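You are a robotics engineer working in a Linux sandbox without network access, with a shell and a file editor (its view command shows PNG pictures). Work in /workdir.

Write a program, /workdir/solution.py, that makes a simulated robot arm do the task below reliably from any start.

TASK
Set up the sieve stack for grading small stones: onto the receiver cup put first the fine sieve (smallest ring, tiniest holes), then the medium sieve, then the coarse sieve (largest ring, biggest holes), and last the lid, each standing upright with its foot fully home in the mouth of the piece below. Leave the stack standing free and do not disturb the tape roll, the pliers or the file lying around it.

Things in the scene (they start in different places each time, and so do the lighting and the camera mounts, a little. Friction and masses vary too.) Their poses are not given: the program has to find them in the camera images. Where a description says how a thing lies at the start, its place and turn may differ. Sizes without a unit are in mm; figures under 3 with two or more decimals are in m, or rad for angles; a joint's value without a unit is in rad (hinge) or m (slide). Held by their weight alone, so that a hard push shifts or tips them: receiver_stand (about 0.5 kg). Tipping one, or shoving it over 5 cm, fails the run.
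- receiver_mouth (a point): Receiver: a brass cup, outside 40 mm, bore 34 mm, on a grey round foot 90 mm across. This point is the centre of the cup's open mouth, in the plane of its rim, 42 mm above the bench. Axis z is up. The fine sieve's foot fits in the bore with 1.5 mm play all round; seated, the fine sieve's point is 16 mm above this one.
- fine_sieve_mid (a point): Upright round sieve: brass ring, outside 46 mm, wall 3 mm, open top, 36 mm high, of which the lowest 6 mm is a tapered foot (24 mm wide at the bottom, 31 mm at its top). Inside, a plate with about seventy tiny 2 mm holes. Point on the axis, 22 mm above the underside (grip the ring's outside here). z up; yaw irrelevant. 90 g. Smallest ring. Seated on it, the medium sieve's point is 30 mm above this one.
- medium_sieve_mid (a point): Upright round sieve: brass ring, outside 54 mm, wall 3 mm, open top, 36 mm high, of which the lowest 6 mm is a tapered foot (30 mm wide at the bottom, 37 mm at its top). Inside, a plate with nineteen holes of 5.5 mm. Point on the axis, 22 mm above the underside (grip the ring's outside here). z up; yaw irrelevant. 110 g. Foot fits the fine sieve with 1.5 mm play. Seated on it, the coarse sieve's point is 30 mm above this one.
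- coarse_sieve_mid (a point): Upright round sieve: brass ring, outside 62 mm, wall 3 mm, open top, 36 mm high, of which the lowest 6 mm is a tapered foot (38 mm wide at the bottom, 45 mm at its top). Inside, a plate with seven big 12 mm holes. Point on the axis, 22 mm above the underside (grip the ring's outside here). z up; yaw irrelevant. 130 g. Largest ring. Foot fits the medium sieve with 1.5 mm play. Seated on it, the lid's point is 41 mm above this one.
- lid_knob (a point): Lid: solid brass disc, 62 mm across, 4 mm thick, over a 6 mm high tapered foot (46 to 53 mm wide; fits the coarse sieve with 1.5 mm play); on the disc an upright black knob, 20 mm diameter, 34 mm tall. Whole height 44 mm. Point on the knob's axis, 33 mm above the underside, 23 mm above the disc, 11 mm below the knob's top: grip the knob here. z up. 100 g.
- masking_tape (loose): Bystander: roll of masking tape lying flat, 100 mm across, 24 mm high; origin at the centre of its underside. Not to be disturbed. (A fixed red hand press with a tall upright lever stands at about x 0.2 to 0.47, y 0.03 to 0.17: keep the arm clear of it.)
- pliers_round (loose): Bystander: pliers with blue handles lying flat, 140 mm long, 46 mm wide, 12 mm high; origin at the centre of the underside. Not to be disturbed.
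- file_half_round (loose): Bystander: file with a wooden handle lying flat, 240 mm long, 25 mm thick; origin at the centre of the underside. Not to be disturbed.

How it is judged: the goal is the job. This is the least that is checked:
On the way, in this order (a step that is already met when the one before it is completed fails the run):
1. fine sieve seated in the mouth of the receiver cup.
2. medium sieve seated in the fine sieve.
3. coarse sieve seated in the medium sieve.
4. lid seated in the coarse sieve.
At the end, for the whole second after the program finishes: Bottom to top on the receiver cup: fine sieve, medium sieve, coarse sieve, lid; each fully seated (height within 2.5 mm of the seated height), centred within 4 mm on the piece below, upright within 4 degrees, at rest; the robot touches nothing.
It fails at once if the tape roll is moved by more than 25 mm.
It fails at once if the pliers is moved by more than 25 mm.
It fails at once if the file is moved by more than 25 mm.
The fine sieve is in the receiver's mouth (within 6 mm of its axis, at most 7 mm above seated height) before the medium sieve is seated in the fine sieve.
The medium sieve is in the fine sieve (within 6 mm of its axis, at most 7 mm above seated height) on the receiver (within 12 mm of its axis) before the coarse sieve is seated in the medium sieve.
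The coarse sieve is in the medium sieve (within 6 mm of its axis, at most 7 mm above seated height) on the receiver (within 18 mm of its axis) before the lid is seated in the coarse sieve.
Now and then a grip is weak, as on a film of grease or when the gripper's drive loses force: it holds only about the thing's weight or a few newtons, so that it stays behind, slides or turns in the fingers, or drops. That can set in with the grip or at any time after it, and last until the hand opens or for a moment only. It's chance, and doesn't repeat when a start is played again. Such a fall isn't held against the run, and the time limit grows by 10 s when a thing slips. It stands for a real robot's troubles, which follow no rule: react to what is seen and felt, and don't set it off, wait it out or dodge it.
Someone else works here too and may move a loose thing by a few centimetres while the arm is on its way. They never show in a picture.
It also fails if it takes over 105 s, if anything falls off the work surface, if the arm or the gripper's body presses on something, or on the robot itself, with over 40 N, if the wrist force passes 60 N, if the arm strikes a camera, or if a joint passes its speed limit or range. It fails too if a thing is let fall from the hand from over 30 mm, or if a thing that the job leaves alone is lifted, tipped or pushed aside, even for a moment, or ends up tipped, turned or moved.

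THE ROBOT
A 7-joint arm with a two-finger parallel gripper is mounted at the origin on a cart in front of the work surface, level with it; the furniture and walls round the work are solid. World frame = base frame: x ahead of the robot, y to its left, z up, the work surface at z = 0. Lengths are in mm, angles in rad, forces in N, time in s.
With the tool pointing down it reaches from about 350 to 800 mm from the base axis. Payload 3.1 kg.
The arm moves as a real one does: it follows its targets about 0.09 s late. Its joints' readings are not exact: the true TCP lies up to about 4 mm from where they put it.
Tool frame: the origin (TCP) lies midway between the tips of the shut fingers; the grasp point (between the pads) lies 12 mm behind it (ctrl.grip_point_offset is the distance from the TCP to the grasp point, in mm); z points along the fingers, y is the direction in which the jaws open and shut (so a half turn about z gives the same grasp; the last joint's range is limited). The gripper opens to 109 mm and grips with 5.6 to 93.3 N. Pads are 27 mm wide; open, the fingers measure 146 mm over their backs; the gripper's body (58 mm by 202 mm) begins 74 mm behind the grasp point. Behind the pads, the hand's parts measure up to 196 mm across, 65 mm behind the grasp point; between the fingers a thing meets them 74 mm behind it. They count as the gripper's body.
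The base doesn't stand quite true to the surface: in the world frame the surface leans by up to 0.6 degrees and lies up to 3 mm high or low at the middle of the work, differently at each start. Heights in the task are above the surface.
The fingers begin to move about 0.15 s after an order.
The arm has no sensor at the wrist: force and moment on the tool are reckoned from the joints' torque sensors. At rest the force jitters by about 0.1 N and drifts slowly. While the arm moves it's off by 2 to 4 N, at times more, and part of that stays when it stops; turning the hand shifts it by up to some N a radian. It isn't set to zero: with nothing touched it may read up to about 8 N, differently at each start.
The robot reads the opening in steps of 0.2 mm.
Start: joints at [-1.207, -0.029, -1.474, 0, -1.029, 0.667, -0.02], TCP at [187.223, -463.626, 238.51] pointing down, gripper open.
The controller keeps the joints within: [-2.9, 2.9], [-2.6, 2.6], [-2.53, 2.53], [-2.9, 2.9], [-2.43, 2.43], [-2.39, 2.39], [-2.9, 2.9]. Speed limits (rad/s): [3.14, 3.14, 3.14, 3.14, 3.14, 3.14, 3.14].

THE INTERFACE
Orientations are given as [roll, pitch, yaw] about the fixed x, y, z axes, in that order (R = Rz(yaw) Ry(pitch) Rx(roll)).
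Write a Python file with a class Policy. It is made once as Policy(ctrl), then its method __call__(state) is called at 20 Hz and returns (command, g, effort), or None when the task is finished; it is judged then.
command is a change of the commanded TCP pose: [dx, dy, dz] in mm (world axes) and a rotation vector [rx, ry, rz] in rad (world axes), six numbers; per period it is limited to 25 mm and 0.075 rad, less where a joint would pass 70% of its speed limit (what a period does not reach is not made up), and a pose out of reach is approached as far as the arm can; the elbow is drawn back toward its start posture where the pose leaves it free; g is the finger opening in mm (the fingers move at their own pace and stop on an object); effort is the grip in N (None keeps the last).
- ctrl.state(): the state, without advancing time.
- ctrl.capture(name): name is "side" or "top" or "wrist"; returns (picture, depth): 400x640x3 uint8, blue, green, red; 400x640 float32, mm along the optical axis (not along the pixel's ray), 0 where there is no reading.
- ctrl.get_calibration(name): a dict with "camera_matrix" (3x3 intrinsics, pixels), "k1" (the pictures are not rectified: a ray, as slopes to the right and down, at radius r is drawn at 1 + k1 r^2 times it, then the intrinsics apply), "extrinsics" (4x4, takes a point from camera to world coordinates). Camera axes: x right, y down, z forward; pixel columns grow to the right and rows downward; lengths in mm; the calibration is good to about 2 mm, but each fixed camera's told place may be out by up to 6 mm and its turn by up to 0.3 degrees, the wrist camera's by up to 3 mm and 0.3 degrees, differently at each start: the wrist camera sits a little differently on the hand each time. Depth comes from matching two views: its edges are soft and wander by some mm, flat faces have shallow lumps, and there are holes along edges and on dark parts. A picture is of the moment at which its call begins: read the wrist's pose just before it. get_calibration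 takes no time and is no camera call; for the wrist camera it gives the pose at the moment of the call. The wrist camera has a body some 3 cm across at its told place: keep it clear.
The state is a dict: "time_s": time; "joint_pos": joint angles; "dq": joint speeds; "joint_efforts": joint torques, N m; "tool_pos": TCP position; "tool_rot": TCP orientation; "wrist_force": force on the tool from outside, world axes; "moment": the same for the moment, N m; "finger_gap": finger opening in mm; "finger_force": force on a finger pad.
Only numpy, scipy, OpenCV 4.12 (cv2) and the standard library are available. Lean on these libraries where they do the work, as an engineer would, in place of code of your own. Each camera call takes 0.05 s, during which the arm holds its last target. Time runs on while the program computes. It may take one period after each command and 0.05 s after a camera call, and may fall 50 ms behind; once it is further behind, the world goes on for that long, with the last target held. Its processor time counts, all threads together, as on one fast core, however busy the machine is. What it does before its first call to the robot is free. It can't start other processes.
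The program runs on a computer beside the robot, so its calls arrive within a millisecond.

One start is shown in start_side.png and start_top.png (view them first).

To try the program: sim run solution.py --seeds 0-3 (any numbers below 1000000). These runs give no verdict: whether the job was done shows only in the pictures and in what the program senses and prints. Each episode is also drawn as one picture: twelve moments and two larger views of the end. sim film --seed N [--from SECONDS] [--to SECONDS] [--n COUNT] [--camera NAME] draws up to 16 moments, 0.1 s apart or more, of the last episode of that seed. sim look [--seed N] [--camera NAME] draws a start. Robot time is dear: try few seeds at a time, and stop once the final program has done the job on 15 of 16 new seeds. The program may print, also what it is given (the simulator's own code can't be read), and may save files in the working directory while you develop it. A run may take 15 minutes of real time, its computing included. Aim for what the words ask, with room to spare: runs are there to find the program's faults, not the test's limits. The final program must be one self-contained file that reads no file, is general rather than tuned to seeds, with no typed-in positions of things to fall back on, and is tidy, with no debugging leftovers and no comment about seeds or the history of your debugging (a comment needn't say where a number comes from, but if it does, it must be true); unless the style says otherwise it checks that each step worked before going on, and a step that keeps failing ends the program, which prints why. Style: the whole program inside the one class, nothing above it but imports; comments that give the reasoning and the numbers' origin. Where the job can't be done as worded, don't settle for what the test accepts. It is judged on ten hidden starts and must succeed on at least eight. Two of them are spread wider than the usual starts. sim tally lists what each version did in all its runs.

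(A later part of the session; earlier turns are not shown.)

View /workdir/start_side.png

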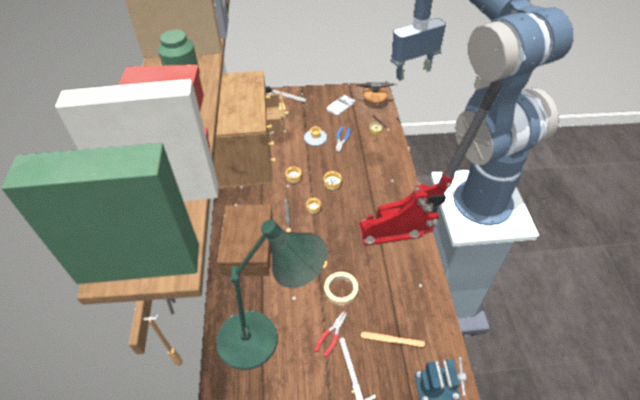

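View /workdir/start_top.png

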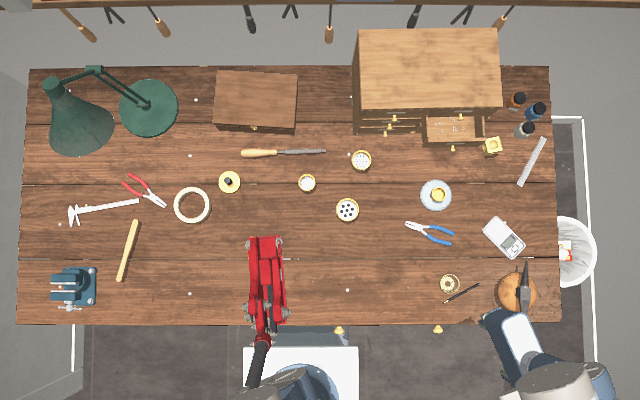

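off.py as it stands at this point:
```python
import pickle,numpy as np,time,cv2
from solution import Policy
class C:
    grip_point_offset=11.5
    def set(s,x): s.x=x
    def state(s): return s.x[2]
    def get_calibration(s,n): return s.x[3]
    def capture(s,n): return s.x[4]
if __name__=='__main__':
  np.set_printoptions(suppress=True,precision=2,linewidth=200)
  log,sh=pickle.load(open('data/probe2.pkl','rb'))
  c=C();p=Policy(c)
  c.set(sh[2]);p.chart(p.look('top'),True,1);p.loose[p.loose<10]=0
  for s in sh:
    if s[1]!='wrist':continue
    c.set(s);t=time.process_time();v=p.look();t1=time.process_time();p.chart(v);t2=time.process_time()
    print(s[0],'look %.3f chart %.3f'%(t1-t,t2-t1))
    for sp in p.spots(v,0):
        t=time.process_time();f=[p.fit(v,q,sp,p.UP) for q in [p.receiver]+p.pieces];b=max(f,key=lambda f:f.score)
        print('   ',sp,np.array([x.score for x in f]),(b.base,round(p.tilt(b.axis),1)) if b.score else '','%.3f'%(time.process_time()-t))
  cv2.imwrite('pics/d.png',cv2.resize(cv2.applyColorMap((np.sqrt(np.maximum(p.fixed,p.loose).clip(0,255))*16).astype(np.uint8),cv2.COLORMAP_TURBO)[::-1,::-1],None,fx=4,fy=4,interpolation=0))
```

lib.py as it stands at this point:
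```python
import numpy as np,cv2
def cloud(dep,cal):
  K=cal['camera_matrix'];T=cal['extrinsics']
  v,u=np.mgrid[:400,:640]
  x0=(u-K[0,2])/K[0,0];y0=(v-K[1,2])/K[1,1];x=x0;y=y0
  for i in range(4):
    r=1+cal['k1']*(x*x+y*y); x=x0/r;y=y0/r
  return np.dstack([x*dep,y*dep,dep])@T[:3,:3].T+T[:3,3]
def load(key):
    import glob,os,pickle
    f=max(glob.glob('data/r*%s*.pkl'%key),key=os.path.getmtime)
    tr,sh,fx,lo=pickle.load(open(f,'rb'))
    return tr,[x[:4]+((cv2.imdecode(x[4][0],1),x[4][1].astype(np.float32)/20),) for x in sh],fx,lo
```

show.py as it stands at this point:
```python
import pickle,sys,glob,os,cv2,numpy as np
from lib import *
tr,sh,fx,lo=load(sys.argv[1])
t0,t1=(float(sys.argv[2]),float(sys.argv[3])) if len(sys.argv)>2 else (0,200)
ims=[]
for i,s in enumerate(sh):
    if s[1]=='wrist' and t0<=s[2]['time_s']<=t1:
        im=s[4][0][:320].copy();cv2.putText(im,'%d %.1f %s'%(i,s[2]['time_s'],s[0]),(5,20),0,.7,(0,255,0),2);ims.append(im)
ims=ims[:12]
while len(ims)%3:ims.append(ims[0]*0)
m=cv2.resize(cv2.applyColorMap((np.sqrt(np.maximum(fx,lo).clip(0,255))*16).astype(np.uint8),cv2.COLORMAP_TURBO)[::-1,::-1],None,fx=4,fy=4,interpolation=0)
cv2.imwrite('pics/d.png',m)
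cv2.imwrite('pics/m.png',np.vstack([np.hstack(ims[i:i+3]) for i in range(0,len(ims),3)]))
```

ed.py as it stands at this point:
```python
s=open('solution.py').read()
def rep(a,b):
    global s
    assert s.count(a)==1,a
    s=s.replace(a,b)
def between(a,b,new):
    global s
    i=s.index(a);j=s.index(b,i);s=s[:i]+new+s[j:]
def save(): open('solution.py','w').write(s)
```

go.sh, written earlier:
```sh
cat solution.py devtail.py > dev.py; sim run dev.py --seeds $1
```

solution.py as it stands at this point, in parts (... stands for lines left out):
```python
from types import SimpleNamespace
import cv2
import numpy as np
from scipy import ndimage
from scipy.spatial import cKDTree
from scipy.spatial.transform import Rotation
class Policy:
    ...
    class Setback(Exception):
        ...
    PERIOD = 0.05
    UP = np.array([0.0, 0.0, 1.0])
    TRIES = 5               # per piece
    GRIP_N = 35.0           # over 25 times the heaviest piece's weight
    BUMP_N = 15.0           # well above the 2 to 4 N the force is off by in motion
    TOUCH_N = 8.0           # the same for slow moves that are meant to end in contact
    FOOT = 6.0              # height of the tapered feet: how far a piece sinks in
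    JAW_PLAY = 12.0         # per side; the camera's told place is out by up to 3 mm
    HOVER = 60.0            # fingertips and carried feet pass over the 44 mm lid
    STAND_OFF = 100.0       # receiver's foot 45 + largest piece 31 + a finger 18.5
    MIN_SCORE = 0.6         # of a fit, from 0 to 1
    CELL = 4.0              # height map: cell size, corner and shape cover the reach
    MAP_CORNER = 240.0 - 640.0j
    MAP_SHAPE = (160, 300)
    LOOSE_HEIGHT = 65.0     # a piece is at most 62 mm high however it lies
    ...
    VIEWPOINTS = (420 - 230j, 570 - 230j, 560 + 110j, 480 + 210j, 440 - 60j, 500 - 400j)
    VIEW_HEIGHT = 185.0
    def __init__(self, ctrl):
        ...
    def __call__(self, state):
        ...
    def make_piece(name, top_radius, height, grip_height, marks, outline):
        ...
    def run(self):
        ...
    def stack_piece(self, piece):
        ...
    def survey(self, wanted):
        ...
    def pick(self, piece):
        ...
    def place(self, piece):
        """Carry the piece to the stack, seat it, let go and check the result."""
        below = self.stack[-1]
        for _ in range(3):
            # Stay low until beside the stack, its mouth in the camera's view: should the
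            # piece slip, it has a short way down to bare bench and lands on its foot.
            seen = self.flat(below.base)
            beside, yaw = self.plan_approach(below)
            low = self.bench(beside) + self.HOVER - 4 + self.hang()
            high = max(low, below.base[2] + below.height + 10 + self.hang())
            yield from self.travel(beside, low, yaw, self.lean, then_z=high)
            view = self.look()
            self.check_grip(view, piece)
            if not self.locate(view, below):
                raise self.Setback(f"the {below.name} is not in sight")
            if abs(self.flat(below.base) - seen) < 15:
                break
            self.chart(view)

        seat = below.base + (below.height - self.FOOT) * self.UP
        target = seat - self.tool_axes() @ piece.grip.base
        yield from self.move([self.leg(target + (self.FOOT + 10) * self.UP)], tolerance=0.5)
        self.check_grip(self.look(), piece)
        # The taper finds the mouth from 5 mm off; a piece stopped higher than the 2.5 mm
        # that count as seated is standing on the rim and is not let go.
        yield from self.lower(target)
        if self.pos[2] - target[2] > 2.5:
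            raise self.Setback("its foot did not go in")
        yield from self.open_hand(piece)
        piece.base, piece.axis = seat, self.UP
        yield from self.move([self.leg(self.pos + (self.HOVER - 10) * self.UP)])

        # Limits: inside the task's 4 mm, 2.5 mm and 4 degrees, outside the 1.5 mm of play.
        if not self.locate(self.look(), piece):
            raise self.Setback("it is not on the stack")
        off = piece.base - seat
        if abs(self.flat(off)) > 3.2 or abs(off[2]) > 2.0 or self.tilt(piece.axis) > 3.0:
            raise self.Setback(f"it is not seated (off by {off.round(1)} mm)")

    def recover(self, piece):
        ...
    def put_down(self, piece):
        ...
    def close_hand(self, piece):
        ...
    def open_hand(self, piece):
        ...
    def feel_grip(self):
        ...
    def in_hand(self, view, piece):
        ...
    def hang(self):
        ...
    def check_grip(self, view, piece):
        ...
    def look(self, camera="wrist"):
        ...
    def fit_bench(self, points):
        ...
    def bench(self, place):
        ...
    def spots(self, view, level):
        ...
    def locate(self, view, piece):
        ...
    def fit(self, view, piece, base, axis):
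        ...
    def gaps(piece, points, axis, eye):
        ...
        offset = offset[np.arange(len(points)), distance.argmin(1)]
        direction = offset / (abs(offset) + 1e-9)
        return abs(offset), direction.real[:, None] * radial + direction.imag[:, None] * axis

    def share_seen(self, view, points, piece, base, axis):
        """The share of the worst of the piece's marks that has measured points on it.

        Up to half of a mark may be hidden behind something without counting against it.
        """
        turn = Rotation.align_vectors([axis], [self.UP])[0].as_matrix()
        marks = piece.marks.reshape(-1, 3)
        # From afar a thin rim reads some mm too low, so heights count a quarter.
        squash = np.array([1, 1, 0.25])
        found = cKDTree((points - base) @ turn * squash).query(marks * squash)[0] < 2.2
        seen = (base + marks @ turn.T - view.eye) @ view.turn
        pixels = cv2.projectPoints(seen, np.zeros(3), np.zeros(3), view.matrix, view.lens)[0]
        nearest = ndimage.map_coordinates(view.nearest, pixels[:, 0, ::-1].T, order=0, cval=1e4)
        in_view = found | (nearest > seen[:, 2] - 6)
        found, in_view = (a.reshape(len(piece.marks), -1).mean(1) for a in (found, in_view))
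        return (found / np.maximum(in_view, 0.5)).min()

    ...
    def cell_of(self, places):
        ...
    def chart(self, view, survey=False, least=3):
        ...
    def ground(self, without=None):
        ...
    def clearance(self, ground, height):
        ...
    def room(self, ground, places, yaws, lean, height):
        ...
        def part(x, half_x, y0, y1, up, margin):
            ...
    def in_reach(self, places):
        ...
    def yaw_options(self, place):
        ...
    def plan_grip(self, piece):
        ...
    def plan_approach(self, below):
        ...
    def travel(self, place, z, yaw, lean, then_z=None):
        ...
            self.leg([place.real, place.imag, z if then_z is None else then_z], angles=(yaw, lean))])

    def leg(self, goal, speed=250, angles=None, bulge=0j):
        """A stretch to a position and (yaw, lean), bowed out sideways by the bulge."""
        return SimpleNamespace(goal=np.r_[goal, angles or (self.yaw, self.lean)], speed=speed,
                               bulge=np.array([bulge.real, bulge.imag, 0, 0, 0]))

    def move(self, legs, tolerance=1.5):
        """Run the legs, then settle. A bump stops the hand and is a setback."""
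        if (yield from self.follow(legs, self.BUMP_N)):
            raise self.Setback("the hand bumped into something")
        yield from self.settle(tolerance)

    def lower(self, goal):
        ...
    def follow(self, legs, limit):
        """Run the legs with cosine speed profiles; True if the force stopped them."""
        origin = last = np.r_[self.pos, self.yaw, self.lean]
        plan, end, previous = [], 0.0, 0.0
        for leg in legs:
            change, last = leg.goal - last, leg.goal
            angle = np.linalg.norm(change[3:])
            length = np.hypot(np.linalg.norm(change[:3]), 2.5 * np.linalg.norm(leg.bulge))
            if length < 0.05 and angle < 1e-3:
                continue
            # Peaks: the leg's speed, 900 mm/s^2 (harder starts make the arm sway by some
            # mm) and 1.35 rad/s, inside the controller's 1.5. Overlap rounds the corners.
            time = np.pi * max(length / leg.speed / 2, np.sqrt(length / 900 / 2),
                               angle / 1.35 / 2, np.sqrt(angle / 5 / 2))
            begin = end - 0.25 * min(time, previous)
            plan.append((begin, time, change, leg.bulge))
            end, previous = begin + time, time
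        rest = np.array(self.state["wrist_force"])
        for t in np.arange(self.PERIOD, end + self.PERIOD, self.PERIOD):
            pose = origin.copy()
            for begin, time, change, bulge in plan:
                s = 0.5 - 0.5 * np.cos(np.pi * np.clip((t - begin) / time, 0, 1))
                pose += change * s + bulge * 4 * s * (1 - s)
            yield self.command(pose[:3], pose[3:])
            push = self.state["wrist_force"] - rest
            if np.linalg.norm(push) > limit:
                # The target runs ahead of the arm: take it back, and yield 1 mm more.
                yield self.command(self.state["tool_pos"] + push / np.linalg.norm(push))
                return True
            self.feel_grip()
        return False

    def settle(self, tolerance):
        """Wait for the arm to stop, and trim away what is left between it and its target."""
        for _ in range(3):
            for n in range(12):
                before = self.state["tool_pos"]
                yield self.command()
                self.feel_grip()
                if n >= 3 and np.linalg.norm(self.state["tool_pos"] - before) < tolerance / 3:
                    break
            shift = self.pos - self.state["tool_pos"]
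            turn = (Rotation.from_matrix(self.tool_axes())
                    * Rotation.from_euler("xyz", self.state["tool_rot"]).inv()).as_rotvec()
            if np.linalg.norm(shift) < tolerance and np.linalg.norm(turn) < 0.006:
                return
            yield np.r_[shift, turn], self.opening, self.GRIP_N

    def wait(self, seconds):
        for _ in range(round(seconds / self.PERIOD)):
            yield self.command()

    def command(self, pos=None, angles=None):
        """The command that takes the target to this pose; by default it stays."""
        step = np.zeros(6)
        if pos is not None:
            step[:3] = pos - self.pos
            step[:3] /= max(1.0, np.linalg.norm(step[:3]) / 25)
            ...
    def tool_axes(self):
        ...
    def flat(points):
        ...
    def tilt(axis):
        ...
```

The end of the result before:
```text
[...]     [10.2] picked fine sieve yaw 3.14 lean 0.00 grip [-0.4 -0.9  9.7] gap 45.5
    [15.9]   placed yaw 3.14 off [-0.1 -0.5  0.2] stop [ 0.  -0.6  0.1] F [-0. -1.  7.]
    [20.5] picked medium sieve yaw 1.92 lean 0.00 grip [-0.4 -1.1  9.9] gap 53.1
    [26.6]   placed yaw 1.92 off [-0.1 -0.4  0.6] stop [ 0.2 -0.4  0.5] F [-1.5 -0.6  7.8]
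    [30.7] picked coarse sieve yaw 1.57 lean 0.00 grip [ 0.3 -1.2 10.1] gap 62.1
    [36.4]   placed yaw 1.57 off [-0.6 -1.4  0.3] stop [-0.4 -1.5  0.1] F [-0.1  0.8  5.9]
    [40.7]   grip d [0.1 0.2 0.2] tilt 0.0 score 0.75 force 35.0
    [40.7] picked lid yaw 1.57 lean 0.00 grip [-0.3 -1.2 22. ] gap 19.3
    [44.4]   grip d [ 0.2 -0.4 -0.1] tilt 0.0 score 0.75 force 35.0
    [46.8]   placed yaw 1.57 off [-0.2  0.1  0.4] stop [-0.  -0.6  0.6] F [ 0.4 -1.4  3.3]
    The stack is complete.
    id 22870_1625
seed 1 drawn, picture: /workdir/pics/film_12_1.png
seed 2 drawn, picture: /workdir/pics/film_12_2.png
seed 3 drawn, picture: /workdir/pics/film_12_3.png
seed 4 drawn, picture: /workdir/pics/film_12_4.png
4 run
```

```bash
cd /workdir; python3 - <<'E'
from off import *
from lib import *
np.set_printoptions(suppress=True,precision=2,linewidth=200)
tr,sh,fx,lo=load('1624')
for st,pos,tag in tr:
    if 24.9<st['time_s']<28: print('%.2f'%st['time_s'],pos,st['tool_pos']-pos,st['wrist_force'],st['joint_pos'][[0,3]]*1000,round(st['finger_gap']))
E
python3 show.py 1625 38 47
```

View /workdir/pics/m.png

```text
24.91 [ 320.65 -258.19   89.89] [-10.53  -4.25  -1.04] [-2.24  0.13 -3.48] [-726.4    -0.45] 54
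24.96 [ 328.05 -253.75   89.86] [-12.78  -5.5   -1.16] [-2.62  0.36 -3.47] [-712.18   -0.45] 54
25.01 [ 336.37 -248.76   89.83] [-13.82  -6.74  -0.97] [-4.2   0.85 -5.34] [-693.83   -0.35] 54
25.06 [ 345.25 -243.44   89.8 ] [-14.42  -7.54  -0.78] [-2.44  1.35 -4.32] [-672.79   -0.26] 54
25.11 [ 354.28 -238.03   89.77] [-14.77  -7.66  -0.85] [-2.29  0.18 -3.49] [-650.1    -0.17] 54
25.16 [ 363.04 -232.78   89.73] [-14.55  -7.25  -0.99] [-2.09  1.93 -5.31] [-626.73   -0.05] 54
25.21 [ 371.15 -227.92   89.71] [-13.62  -6.53  -1.14] [-1.52  1.55 -4.02] [-603.9     0.09] 54
25.26 [ 378.24 -223.67   89.68] [-12.09  -5.52  -1.29] [-0.59  1.93 -5.86] [-582.54    0.09] 54
25.31 [ 383.97 -220.23   89.66] [-9.98 -4.1  -1.46] [-0.06  1.2  -5.6 ] [-563.46    0.22] 54
25.36 [ 388.11 -217.76   89.64] [-7.53 -2.47 -1.65] [-2.12  0.94 -3.77] [-547.6     0.25] 54
25.41 [ 390.44 -216.36   89.64] [-4.8  -0.64 -1.84] [-2.    4.   -4.07] [-535.55    0.39] 54
25.46 [ 390.95 -216.05   89.63] [-1.98  1.   -1.81] [-2.29  1.96 -3.9 ] [-527.98    0.4 ] 54
25.51 [ 390.95 -216.05   89.63] [-0.56  1.75 -1.73] [-1.28  0.95 -2.24] [-524.85    0.33] 54
25.56 [ 390.95 -216.05   89.63] [-0.65  1.51 -1.5 ] [-1.26  0.62 -1.96] [-524.99   -0.05] 54
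25.61 [ 390.95 -216.05   89.63] [-0.86  1.36 -1.41] [-1.69  0.71 -2.96] [-525.48   -0.08] 54
25.66 [ 390.95 -216.05   89.63] [-0.98  1.28 -1.37] [-0.97  0.83 -3.46] [-525.91    0.03] 54
25.71 [ 390.95 -216.05   89.63] [-0.98  0.76 -1.07] [-1.43  0.66 -4.65] [-526.7    -0.16] 54
25.76 [ 390.95 -216.05   89.63] [-0.5   0.23 -0.5 ] [-0.35  1.71 -4.06] [-527.42    0.06] 54
25.81 [ 390.95 -216.05   89.63] [-0.37 -0.45  0.14] [-0.55  2.1  -3.69] [-528.32   -0.18] 54
25.86 [ 390.95 -216.05   89.63] [ 0.29 -0.96  0.75] [-0.84  1.38 -4.52] [-528.69   -0.08] 54
25.91 [ 390.95 -216.05   89.63] [ 0.48 -1.02  0.87] [-0.41  1.46 -3.82] [-528.61   -0.06] 54
25.96 [ 390.95 -216.05   89.63] [ 0.33 -1.02  0.79] [-0.73  1.46 -3.05] [-528.7    -0.13] 54
26.01 [ 390.95 -216.05   89.63] [ 0.26 -0.93  0.68] [-0.36  2.3  -3.13] [-528.67   -0.08] 54
26.06 [ 390.95 -216.05   89.63] [ 0.47 -0.99  0.82] [-0.16  2.26 -3.9 ] [-528.59   -0.03] 54
26.11 [ 390.95 -216.05   89.63] [ 0.56 -1.07  0.88] [-0.04  0.89 -3.91] [-528.59   -0.09] 54
26.16 [ 390.95 -216.05   89.63] [ 0.44 -0.84  0.83] [-0.88  0.26 -3.47] [-528.38    0.02] 54
26.21 [ 390.95 -216.05   89.63] [ 0.43 -0.53  0.77] [-0.98  0.8  -3.24] [-528.17    0.36] 54
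26.26 [ 390.95 -216.05   89.63] [ 0.52 -0.48  0.83] [-1.62  0.49 -4.06] [-527.97    0.37] 54
26.31 [ 390.95 -216.05   89.63] [ 0.65 -0.49  0.84] [-1.86  0.12 -5.27] [-527.77    0.31] 54
26.41 [ 390.95 -216.05   89.54] [0.67 0.15 0.25] [-1.8   1.28 -4.54] [-526.64    0.42] 54
26.46 [ 390.95 -216.05   89.25] [0.35 0.46 0.2 ] [-0.91  0.85 -4.93] [-526.38    0.39] 54
26.51 [ 390.95 -216.05   88.77] [0.42 0.46 0.55] [-1.    0.41 -4.84] [-526.27    0.36] 54
26.56 [ 390.95 -216.05   88.12] [0.71 0.35 0.99] [-1.44 -1.37 -4.56] [-526.16    0.36] 54
26.61 [ 390.95 -216.05   87.31] [0.51 0.53 1.23] [-1.79 -1.27 -4.05] [-526.08    0.41] 54
26.66 [ 390.95 -216.05   86.37] [0.01 0.8  1.29] [-2.11  0.04 -3.22] [-526.06    0.35] 54
26.71 [ 390.95 -216.05   85.31] [-0.22  0.98  1.22] [-1.5  -0.67 -3.19] [-525.98    0.37] 54
26.76 [ 390.95 -216.05   84.16] [-0.2   0.93  1.21] [-1.4  -0.95 -3.03] [-526.05    0.35] 54
26.81 [ 390.95 -216.05   82.94] [-0.11  0.93  1.23] [-1.74  1.2  -1.42] [-525.99    0.39] 54
26.86 [ 390.95 -216.05   81.7 ] [-0.05  0.89  1.26] [-2.    0.23 -1.39] [-526.      0.39] 54
26.91 [ 390.95 -216.05   80.45] [-0.1   0.92  1.22] [-1.13  1.08 -2.63] [-526.      0.39] 54
26.96 [ 390.95 -216.05   79.24] [-0.1   0.91  1.14] [-1.14  1.81 -3.63] [-525.99    0.38] 54
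27.01 [ 390.95 -216.05   78.08] [-0.1   0.92  1.04] [-1.2   1.16 -3.18] [-525.97    0.36] 54
27.06 [ 390.95 -216.05   77.01] [-0.13  0.94  0.86] [-0.9   0.27 -2.94] [-525.97    0.38] 54
27.11 [ 390.95 -216.05   76.05] [-0.1   0.91  0.74] [-1.83  1.62 -2.86] [-525.96    0.34] 54
27.16 [ 390.95 -216.05   75.22] [-0.08  0.88  0.55] [ 0.01  1.76 -3.26] [-526.03    0.37] 54
27.21 [ 390.95 -216.05   74.56] [-0.12  0.93  0.27] [-0.63  1.96 -2.81] [-525.98    0.37] 54
27.26 [ 390.95 -216.05   74.06] [-0.11  0.93  0.05] [-1.62  1.1  -2.38] [-525.97    0.38] 54
27.31 [ 390.95 -216.05   73.75] [-0.09  0.91 -0.06] [-2.56  1.58  3.46] [-526.      0.39] 54
27.36 [ 390.78 -214.98   74.67] [ 0.37 -0.37 -0.98] [-2.94  1.89  1.97] [-525.96    0.29] 54
27.41 [ 390.78 -214.98   74.67] [ 0.39 -0.28 -0.95] [-3.27 -0.61  2.42] [-525.42   -0.03] 54
27.46 [ 390.78 -214.98   74.67] [ 0.66  0.33 -0.95] [-1.66 -0.07  0.02] [-524.36    0.35] 54
27.51 [ 390.78 -214.98   74.67] [ 0.69  0.5  -0.91] [-1.81 -0.09 -0.81] [-523.98    0.34] 54
27.56 [ 390.78 -214.98   74.67] [ 0.67  0.55 -0.93] [-1.48 -0.72 -0.89] [-523.85    0.29] 54
27.61 [ 390.78 -214.98   74.67] [ 0.66  0.55 -0.91] [-1.41 -0.5  -0.89] [-523.89    0.33] 54
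27.66 [ 390.78 -214.98   74.67] [ 0.65  0.55 -0.9 ] [-1.1  -0.22 -1.09] [-523.91    0.31] 54
27.71 [ 390.78 -214.98   74.67] [ 0.46  0.72 -0.97] [-0.95  0.58 -1.79] [-523.82    0.34] 58
27.76 [ 390.78 -214.98   74.67] [ 0.09  0.94 -1.08] [-1.19  1.53 -1.76] [-523.88    0.42] 67
27.81 [ 390.78 -214.98   74.67] [ 0.05  0.95 -1.07] [-0.98  0.91 -1.85] [-523.87    0.39] 74
27.86 [ 390.78 -214.98   74.67] [ 0.17  0.87 -1.  ] [-0.96  0.51 -1.97] [-523.86    0.37] 76
27.91 [ 390.78 -214.98   75.79] [ 0.21  0.86 -2.01] [-1.27  0.5  -1.51] [-523.89    0.39] 78
27.96 [ 390.78 -214.98   79.04] [ 0.04  0.95 -5.13] [-0.03  0.72 -2.35] [-523.89    0.4 ] 78
```

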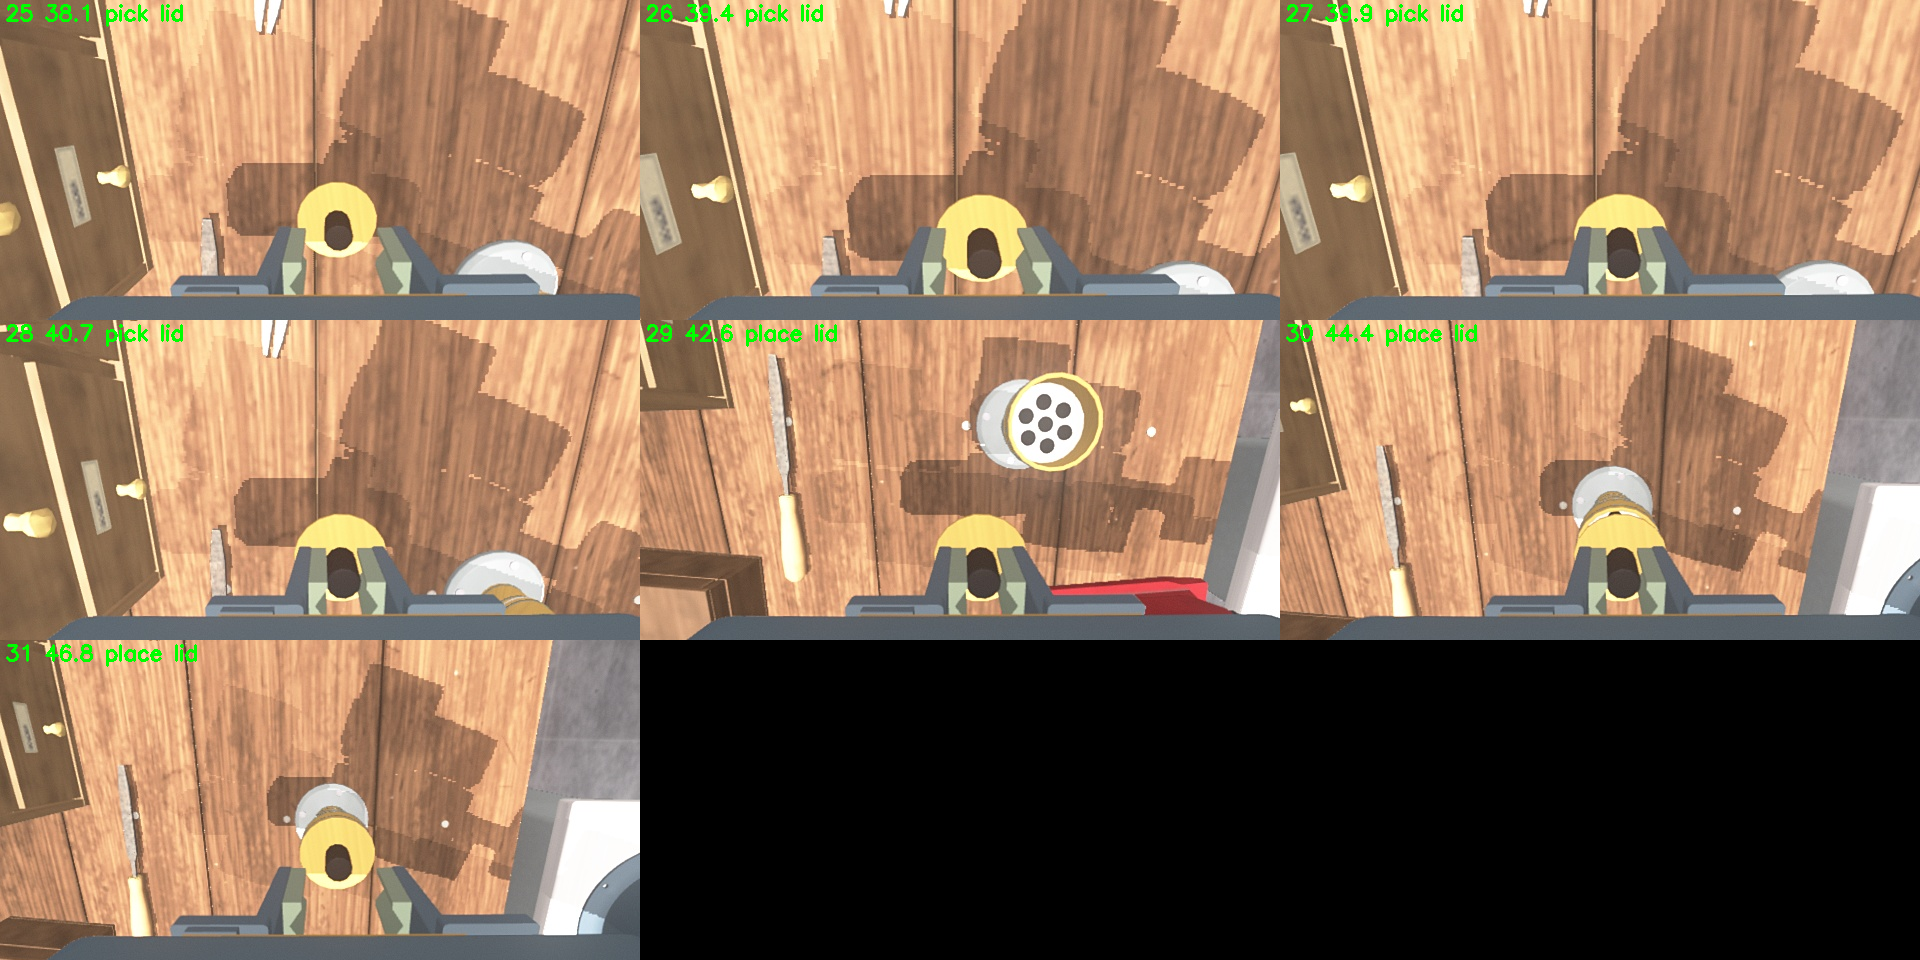

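```bash
cd /workdir; rm data/r*162[23]*; python3 - <<'E'
from ed import *
rep("Up to half of a mark may be hidden","Two thirds of a mark may be hidden")
rep("np.maximum(in_view, 0.5)","np.maximum(in_view, 1 / 3)")
between("    def settle(","    def wait(",'''    def settle(self, tolerance):
        """Wait for the arm to reach its target, and trim away an offset that stays.

        The arm creeps in by itself for over half a second; trimming sooner overshoots.
        """
        for _ in range(2):
            for n in range(15):
                before = self.state["tool_pos"]
                yield self.command()
                self.feel_grip()
                shift = self.pos - self.state["tool_pos"]
                turn = (Rotation.from_matrix(self.tool_axes())
                        * Rotation.from_euler("xyz", self.state["tool_rot"]).inv()).as_rotvec()
                still = np.linalg.norm(self.state["tool_pos"] - before) < 0.5
                if (n >= 2 and still and np.linalg.norm(shift) < tolerance
                        and np.linalg.norm(turn) < 0.008):
                    return
            yield np.r_[shift, turn], self.opening, self.GRIP_N
        yield from self.wait(0.3)

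''')
rep("tolerance=0.5)","tolerance=0.7)")
rep("def move(self, legs, tolerance=1.5)","def move(self, legs, tolerance=2.0)")
rep("""                # The target runs ahead of the arm: take it back, and yield 1 mm more.
                yield self.command(self.state["tool_pos"] + push / np.linalg.norm(push))
""","""                # The target runs ahead of the arm: take it back along its way, and 0.5 mm more.
                lead = (self.pos - self.state["tool_pos"]) @ heading
                yield self.command(self.pos - (max(lead, 0.0) + 0.5) * heading)
""")
rep("""            yield self.command(pose[:3], pose[3:])
            push = self.state["wrist_force"] - rest
            if np.linalg.norm(push) > limit:
""","""            heading = (pose[:3] - self.pos) / (np.linalg.norm(pose[:3] - self.pos) + 1e-9)
            yield self.command(pose[:3], pose[3:])
            if np.linalg.norm(self.state["wrist_force"] - rest) > limit:
""")
save()
E
sh go.sh 5-12
```

```text
seed 5: ran (58.38 s, 0.33 s of it while the program computed)
  peaks (forces smoothed over 0.04 s; joint_speed as a share of its limit): {'wrist_N': 6.73, 'joint_speed': 0.52}
  printed:
    [6.1] found [('rec', array([ 359., -265.,   -4.])), ('fin', array([ 440., -200.,   -4.])), ('med', array([ 611., -118.,   -4.])), ('coa', array([576., 255.,  -0.])), ('lid', array([ 647., -189.,   -4.]))]
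    [10.9] picked fine sieve yaw 3.14 lean 0.00 grip [-0.1 -1.9 10.2] gap 44.6
    [15.9]   placed yaw 2.09 off [0.2 0.2 0.2] stop [0.2 0.2 0.6] F [-1.3 -0.5  7.5]
    [20.4]   grip d [-0.3 -0.   4.8] tilt 0.0 score 0.99 force 35.0
    20.4 s, medium sieve: it has shifted in the fingers.
    [24.2]   locate medium sieve True [ 610.9 -117.2   -2.9] d [ -0.2   0.7 -24.5] tilt 2.2 score 0.95
    [28.0] picked medium sieve yaw 2.36 lean 0.00 grip [-0.5 -1.9 18. ] gap 54.0
    [33.7]   placed yaw 2.09 off [0.5 0.4 0.6] stop [0.3 0.1 0.7] F [-0.6  0.2  8.1]
    [39.6] picked coarse sieve yaw 2.44 lean 0.00 grip [-0.5 -1.9 10.1] gap 61.8
    [46.4]   placed yaw 2.09 off [-0.   0.6  0.6] stop [0.3 0.1 0.8] F [0.2 1.9 7.2]
    [51.5] picked lid yaw 0.44 lean 0.00 grip [-0.3 -2.6 20.9] gap 19.3
    [57.0]   placed yaw 0.44 off [ 0.4 -0.2 -0.1] stop [0.2 0.3 0.2] F [-0.8  0.5  0.5]
    The stack is complete.
    id 22874_1743
seed 6: ran (49.92 s, 0.37 s of it while the program computed)
  peaks (forces smoothed over 0.04 s; joint_speed as a share of its limit): {'wrist_N': 7.68, 'joint_speed': 0.48}
  printed:
    [6.2] found [('rec', array([ 329., -270.,    5.])), ('fin', array([558., -29.,   3.])), ('med', array([602., 102.,   2.])), ('coa', array([ 588., -263.,    2.])), ('lid', array([ 628., -142.,    1.]))]
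    [10.5] picked fine sieve yaw 3.75 lean 0.00 grip [-0.2 -2.2 10.2] gap 45.3
    [16.7]   placed yaw 1.75 off [0.4 0.7 0.3] stop [0.1 0.2 0.8] F [ 0.7 -0.6  7.5]
    [21.6] picked medium sieve yaw 1.75 lean 0.00 grip [-0.3 -2.2 10.1] gap 53.1
    [28.0]   placed yaw 1.66 off [0.3 0.5 0.7] stop [0.3 0.2 1. ] F [-1.7 -0.9  9.7]
    [32.5] picked coarse sieve yaw 1.66 lean 0.00 grip [-0.7 -2.2  9.8] gap 62.1
    [38.2]   placed yaw 1.66 off [0.4 0.6 0.6] stop [0.3 0.2 0.8] F [-0.7  0.9  8.4]
    [42.7] picked lid yaw 1.66 lean 0.00 grip [-0.7 -2.4 20.6] gap 19.3
    [48.5]   placed yaw 1.66 off [0.7 0.3 0.8] stop [ 0.3 -0.1  1.1] F [ 0.4 -0.5  8.1]
    The stack is complete.
    id 22872_1741
seed 7: ran (46.55 s, 0.4 s of it while the program computed)
  peaks (forces smoothed over 0.04 s; joint_speed as a share of its limit): {'wrist_N': 5.61, 'joint_speed': 0.51}
  printed:
    [6.0] found [('rec', array([583., -89.,   1.])), ('fin', array([ 652., -194.,   -0.])), ('med', array([671.,  95.,   2.])), ('coa', array([ 486., -295.,   -1.])), ('lid', array([414., -89.,   0.]))]
    [12.2] picked fine sieve yaw 5.59 lean 0.00 grip [ 0.3 -0.2 17.7] gap 45.0
    [16.5]   placed yaw 5.59 off [ 0.4  0.5 -0.8] stop [0.2 0.3 0. ] F [-1.4 -0.9  1.8]
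    [20.7] picked medium sieve yaw 5.85 lean 0.00 grip [ 0.2 -0.4  9.9] gap 53.8
    [26.2]   placed yaw 5.67 off [ 0.   0.4 -0.2] stop [0.1 0.3 0.1] F [-1.9 -1.   3.7]
    [30.6] picked coarse sieve yaw 5.32 lean 0.00 grip [ 0.1 -0.3 10. ] gap 61.8
    [35.8]   placed yaw 4.97 off [ 0.1 -0.   0. ] stop [0.2 0.1 0.3] F [-0.8  0.4  2.4]
    [40.0] picked lid yaw 4.97 lean 0.00 grip [ 0.  -0.3 21.3] gap 19.3
    [45.1]   placed yaw 4.97 off [0.8 0.4 0.3] stop [0.4 0.1 0.7] F [0.1 0.3 5.6]
    The stack is complete.
    id 23450_1745
seed 8: ran (54.02 s, 0.32 s of it while the program computed)
  peaks (forces smoothed over 0.04 s; joint_speed as a share of its limit): {'wrist_N': 4.63, 'joint_speed': 0.61}; upsets: ['fine_sieve was moved 16 mm at 5.3 s']
  printed:
    [6.1] found [('rec', array([ 431., -304.,    0.])), ('fin', array([575., -28.,  -1.])), ('med', array([549., 106.,  -1.])), ('coa', array([ 637., -314.,   -1.])), ('lid', array([ 384., -192.,    1.]))]
    [10.8] picked fine sieve yaw 4.19 lean 0.00 grip [ 0.2  0.1 10.2] gap 44.6
    [16.8]   placed yaw 4.19 off [ 0.3  0.2 -0.7] stop [0.2 0.2 0.1] F [-0.7  0.  -0.1]
    21.2 s, medium sieve: it fell out of the fingers.
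    [26.2] picked medium sieve yaw 3.14 lean 0.00 grip [ 0.2  0.  10.3] gap 52.4
    [32.7]   placed yaw 3.14 off [0.3 0.  0.4] stop [0.4 0.2 0.7] F [-0.2 -0.3  2.9]
    [37.0] picked coarse sieve yaw 2.71 lean 0.35 grip [ 8.4 -0.2 11.7] gap 62.1
    [43.5]   placed yaw 2.88 off [0.5 0.  0.4] stop [ 0.5 -0.1  0.6] F [ 0.5 -1.3  3.7]
    [47.4] picked lid yaw 2.88 lean 0.00 grip [-0.3  0.1 21.3] gap 19.3
    [52.6]   placed yaw 2.88 off [ 0.1 -0.3  0.9] stop [ 0.5 -0.1  1.1] F [-0.4  0.3  8.2]
    The stack is complete.
    id 22867_1747
seed 9: ran (59.66 s, 0.31 s of it while the program computed)
  peaks (forces smoothed over 0.04 s; joint_speed as a share of its limit): {'wrist_N': 4.59, 'joint_speed': 0.29}; upsets: ['fine_sieve was moved 22 mm at 4.0 s']
  printed:
    [6.1] found [('rec', array([ 438., -202.,   -0.])), ('fin', array([ 614., -282.,   -1.])), ('med', array([ 509., -299.,   -1.])), ('coa', array([ 675., -117.,   -3.])), ('lid', array([590., 197.,  -3.]))]
    [11.1] picked fine sieve yaw 3.14 lean 0.00 grip [ 0.  -2.6 10. ] gap 45.3
    [17.2]   placed yaw 3.14 off [ 0.2  0.1 -0.3] stop [0.1 0.3 0.1] F [ 0.7 -1.3  1.1]
    [21.2] picked medium sieve yaw 3.23 lean 0.00 grip [ 0.  -2.4 10.1] gap 53.8
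    [26.6]   placed yaw 3.23 off [0.4 0.1 0.2] stop [0.3 0.2 0.5] F [-0.4  0.8  5.7]
    [31.7] picked coarse sieve yaw 3.40 lean 0.00 grip [-0.1 -2.3  9.8] gap 60.9
    [38.5]   placed yaw 3.40 off [ 0.2 -0.   0.1] stop [0.2 0.2 0.2] F [-0.8 -0.   4.7]
    [43.2] picked lid yaw 3.40 lean 0.00 grip [-0.1 -2.  20.5] gap 19.3
    [46.3]   grip d [-0.1  0.   2.9] tilt 0.0 score 1.00 force 35.0
    46.3 s, lid: it has shifted in the fingers.
    [50.5]   locate lid True [ 345.  -176.3    0.6] d [  0.1   0.2 -24.4] tilt 0.0 score 0.98
    [53.8] picked lid yaw 3.40 lean 0.00 grip [ 0.5 -2.2 21.1] gap 19.3
    [58.2]   placed yaw 3.40 off [ 0.6 -0.6  0.7] stop [0.5 0.1 1. ] F [1.  0.8 7.3]
    The stack is complete.
    id 22874_1798
seed 10: ran (52.26 s, 0.41 s of it while the program computed)
  peaks (forces smoothed over 0.04 s; joint_speed as a share of its limit): {'wrist_N': 6.25, 'joint_speed': 0.3}
  printed:
    [6.1] found [('rec', array([ 589., -283.,   -1.])), ('fin', array([598., 125.,   1.])), ('med', array([594., -42.,  -0.])), ('coa', array([ 375., -233.,    1.])), ('lid', array([446., -87.,   2.]))]
    [10.2] picked fine sieve yaw 3.14 lean 0.00 grip [-0.5  1.  10.4] gap 45.8
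    11.0 s, fine sieve: it fell out of the fingers.
    [12.4]   locate fine sieve True [548.1  16.3   0.9] d [ -5.2 -20.   -0.2] tilt 0.0 score 0.94
    [16.2] picked fine sieve yaw 2.88 lean 0.00 grip [-0.3  0.8 10.4] gap 45.8
    [22.4]   placed yaw 2.88 off [ 0.4 -0.2  0.1] stop [ 0.2 -0.6  0.2] F [-0.3 -0.7  3.8]
    [26.7] picked medium sieve yaw 2.88 lean 0.00 grip [-0.3  0.9 10. ] gap 54.0
    [32.0]   placed yaw 2.88 off [ 0.3 -0.4  0.7] stop [ 0.5 -0.6  0.6] F [-1.6  1.6  8.4]
    [36.4] picked coarse sieve yaw 2.88 lean 0.00 grip [ 0.2  0.8 10. ] gap 60.9
    [41.4]   placed yaw 2.88 off [ 0.4 -0.1  0.7] stop [ 0.4 -0.8  0.6] F [ 1.7 -0.8  5.7]
    [45.8] picked lid yaw 2.88 lean 0.00 grip [ 0.7  0.7 21.1] gap 19.3
    [50.8]   placed yaw 2.88 off [ 0.5 -0.3  1.1] stop [ 0.3 -0.6  1.1] F [ 0.8 -0.8  6.1]
    The stack is complete.
    id 22870_1806
seed 11: ran (48.78 s, 0.33 s of it while the program computed)
  peaks (forces smoothed over 0.04 s; joint_speed as a share of its limit): {'wrist_N': 3.56, 'joint_speed': 0.32}
  printed:
    [6.0] found [('rec', array([430., -67.,  -3.])), ('fin', array([ 507., -329.,   -3.])), ('med', array([ 414., -355.,   -2.])), ('coa', array([500., 199.,  -4.])), ('lid', array([ 509., -176.,   -3.]))]
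    [12.1] picked fine sieve yaw 3.58 lean 0.00 grip [-0.2 -2.3 10.5] gap 44.6
    [17.4]   placed yaw 3.58 off [-0.4  0.4  0.1] stop [0.1 0.3 0.1] F [0.4 0.3 1.4]
    [21.9] picked medium sieve yaw 3.58 lean 0.00 grip [ 0.3 -2.4 10.5] gap 54.0
    [27.3]   placed yaw 3.58 off [0.2 0.4 0.6] stop [0.3 0.3 0.5] F [-0.1  1.1  8.4]
    [31.8] picked coarse sieve yaw 4.45 lean 0.00 grip [ 0.3 -2.3 10.3] gap 62.1
    [38.4]   placed yaw 4.54 off [ 0.1  0.6 -0.1] stop [0.1 0.2 0. ] F [0.8 2.7 0.2]
    [42.5] picked lid yaw 4.54 lean 0.00 grip [ 0.  -2.2 21.4] gap 19.3
    [47.4]   placed yaw 4.71 off [ 0.1 -0.3  0.2] stop [0.  0.3 0.1] F [1.4 0.5 1.8]
    The stack is complete.
    id 23444_1814
seed 12: ran (50.72 s, 0.42 s of it while the program computed)
  peaks (forces smoothed over 0.04 s; joint_speed as a share of its limit): {'wrist_N': 5.65, 'joint_speed': 0.52}
  printed:
    [6.0] found [('rec', array([ 614., -324.,    4.])), ('fin', array([528., 237.,   2.])), ('med', array([ 515., -197.,    3.])), ('coa', array([528.,  32.,   3.])), ('lid', array([535., -99.,   4.]))]
    [10.8] picked fine sieve yaw 2.09 lean 0.00 grip [-0.9 -0.9 10. ] gap 45.3
    [17.9]   placed yaw 0.00 off [-0.1  0.2 -0.8] stop [0.  0.  0.1] F [ 0.2 -0.2  0.9]
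    [23.6] picked medium sieve yaw 1.05 lean 0.00 grip [-0.8 -0.9 10.2] gap 52.4
    [28.8]   placed yaw 0.17 off [0.7 0.3 0.3] stop [0.5 0.3 0.5] F [-0.6  0.9  2.7]
    [33.5] picked coarse sieve yaw 0.79 lean 0.00 grip [-0.5 -0.9 10.2] gap 60.4
    [39.8]   placed yaw 0.96 off [ 0.  -0.3  0.4] stop [ 0.  -0.6  0.5] F [-0.1  1.2  2. ]
    [44.1] picked lid yaw 0.96 lean 0.00 grip [ 0.5 -1.4 21.2] gap 19.3
    [49.3]   placed yaw 1.57 off [-0.2 -0.8  0.8] stop [ 0.3 -0.4  0.9] F [-0.   0.   6.4]
    The stack is complete.
    id 23444_1829
seed 5 drawn, picture: /workdir/pics/film_20_5.png
seed 6 drawn, picture: /workdir/pics/film_20_6.png
seed 7 drawn, picture: /workdir/pics/film_20_7.png
seed 8 drawn, picture: /workdir/pics/film_20_8.png
seed 9 drawn, picture: /workdir/pics/film_20_9.png
seed 10 drawn, picture: /workdir/pics/film_20_10.png
seed 11 drawn, picture: /workdir/pics/film_20_11.png
seed 12 drawn, picture: /workdir/pics/film_20_12.png
8 run
```

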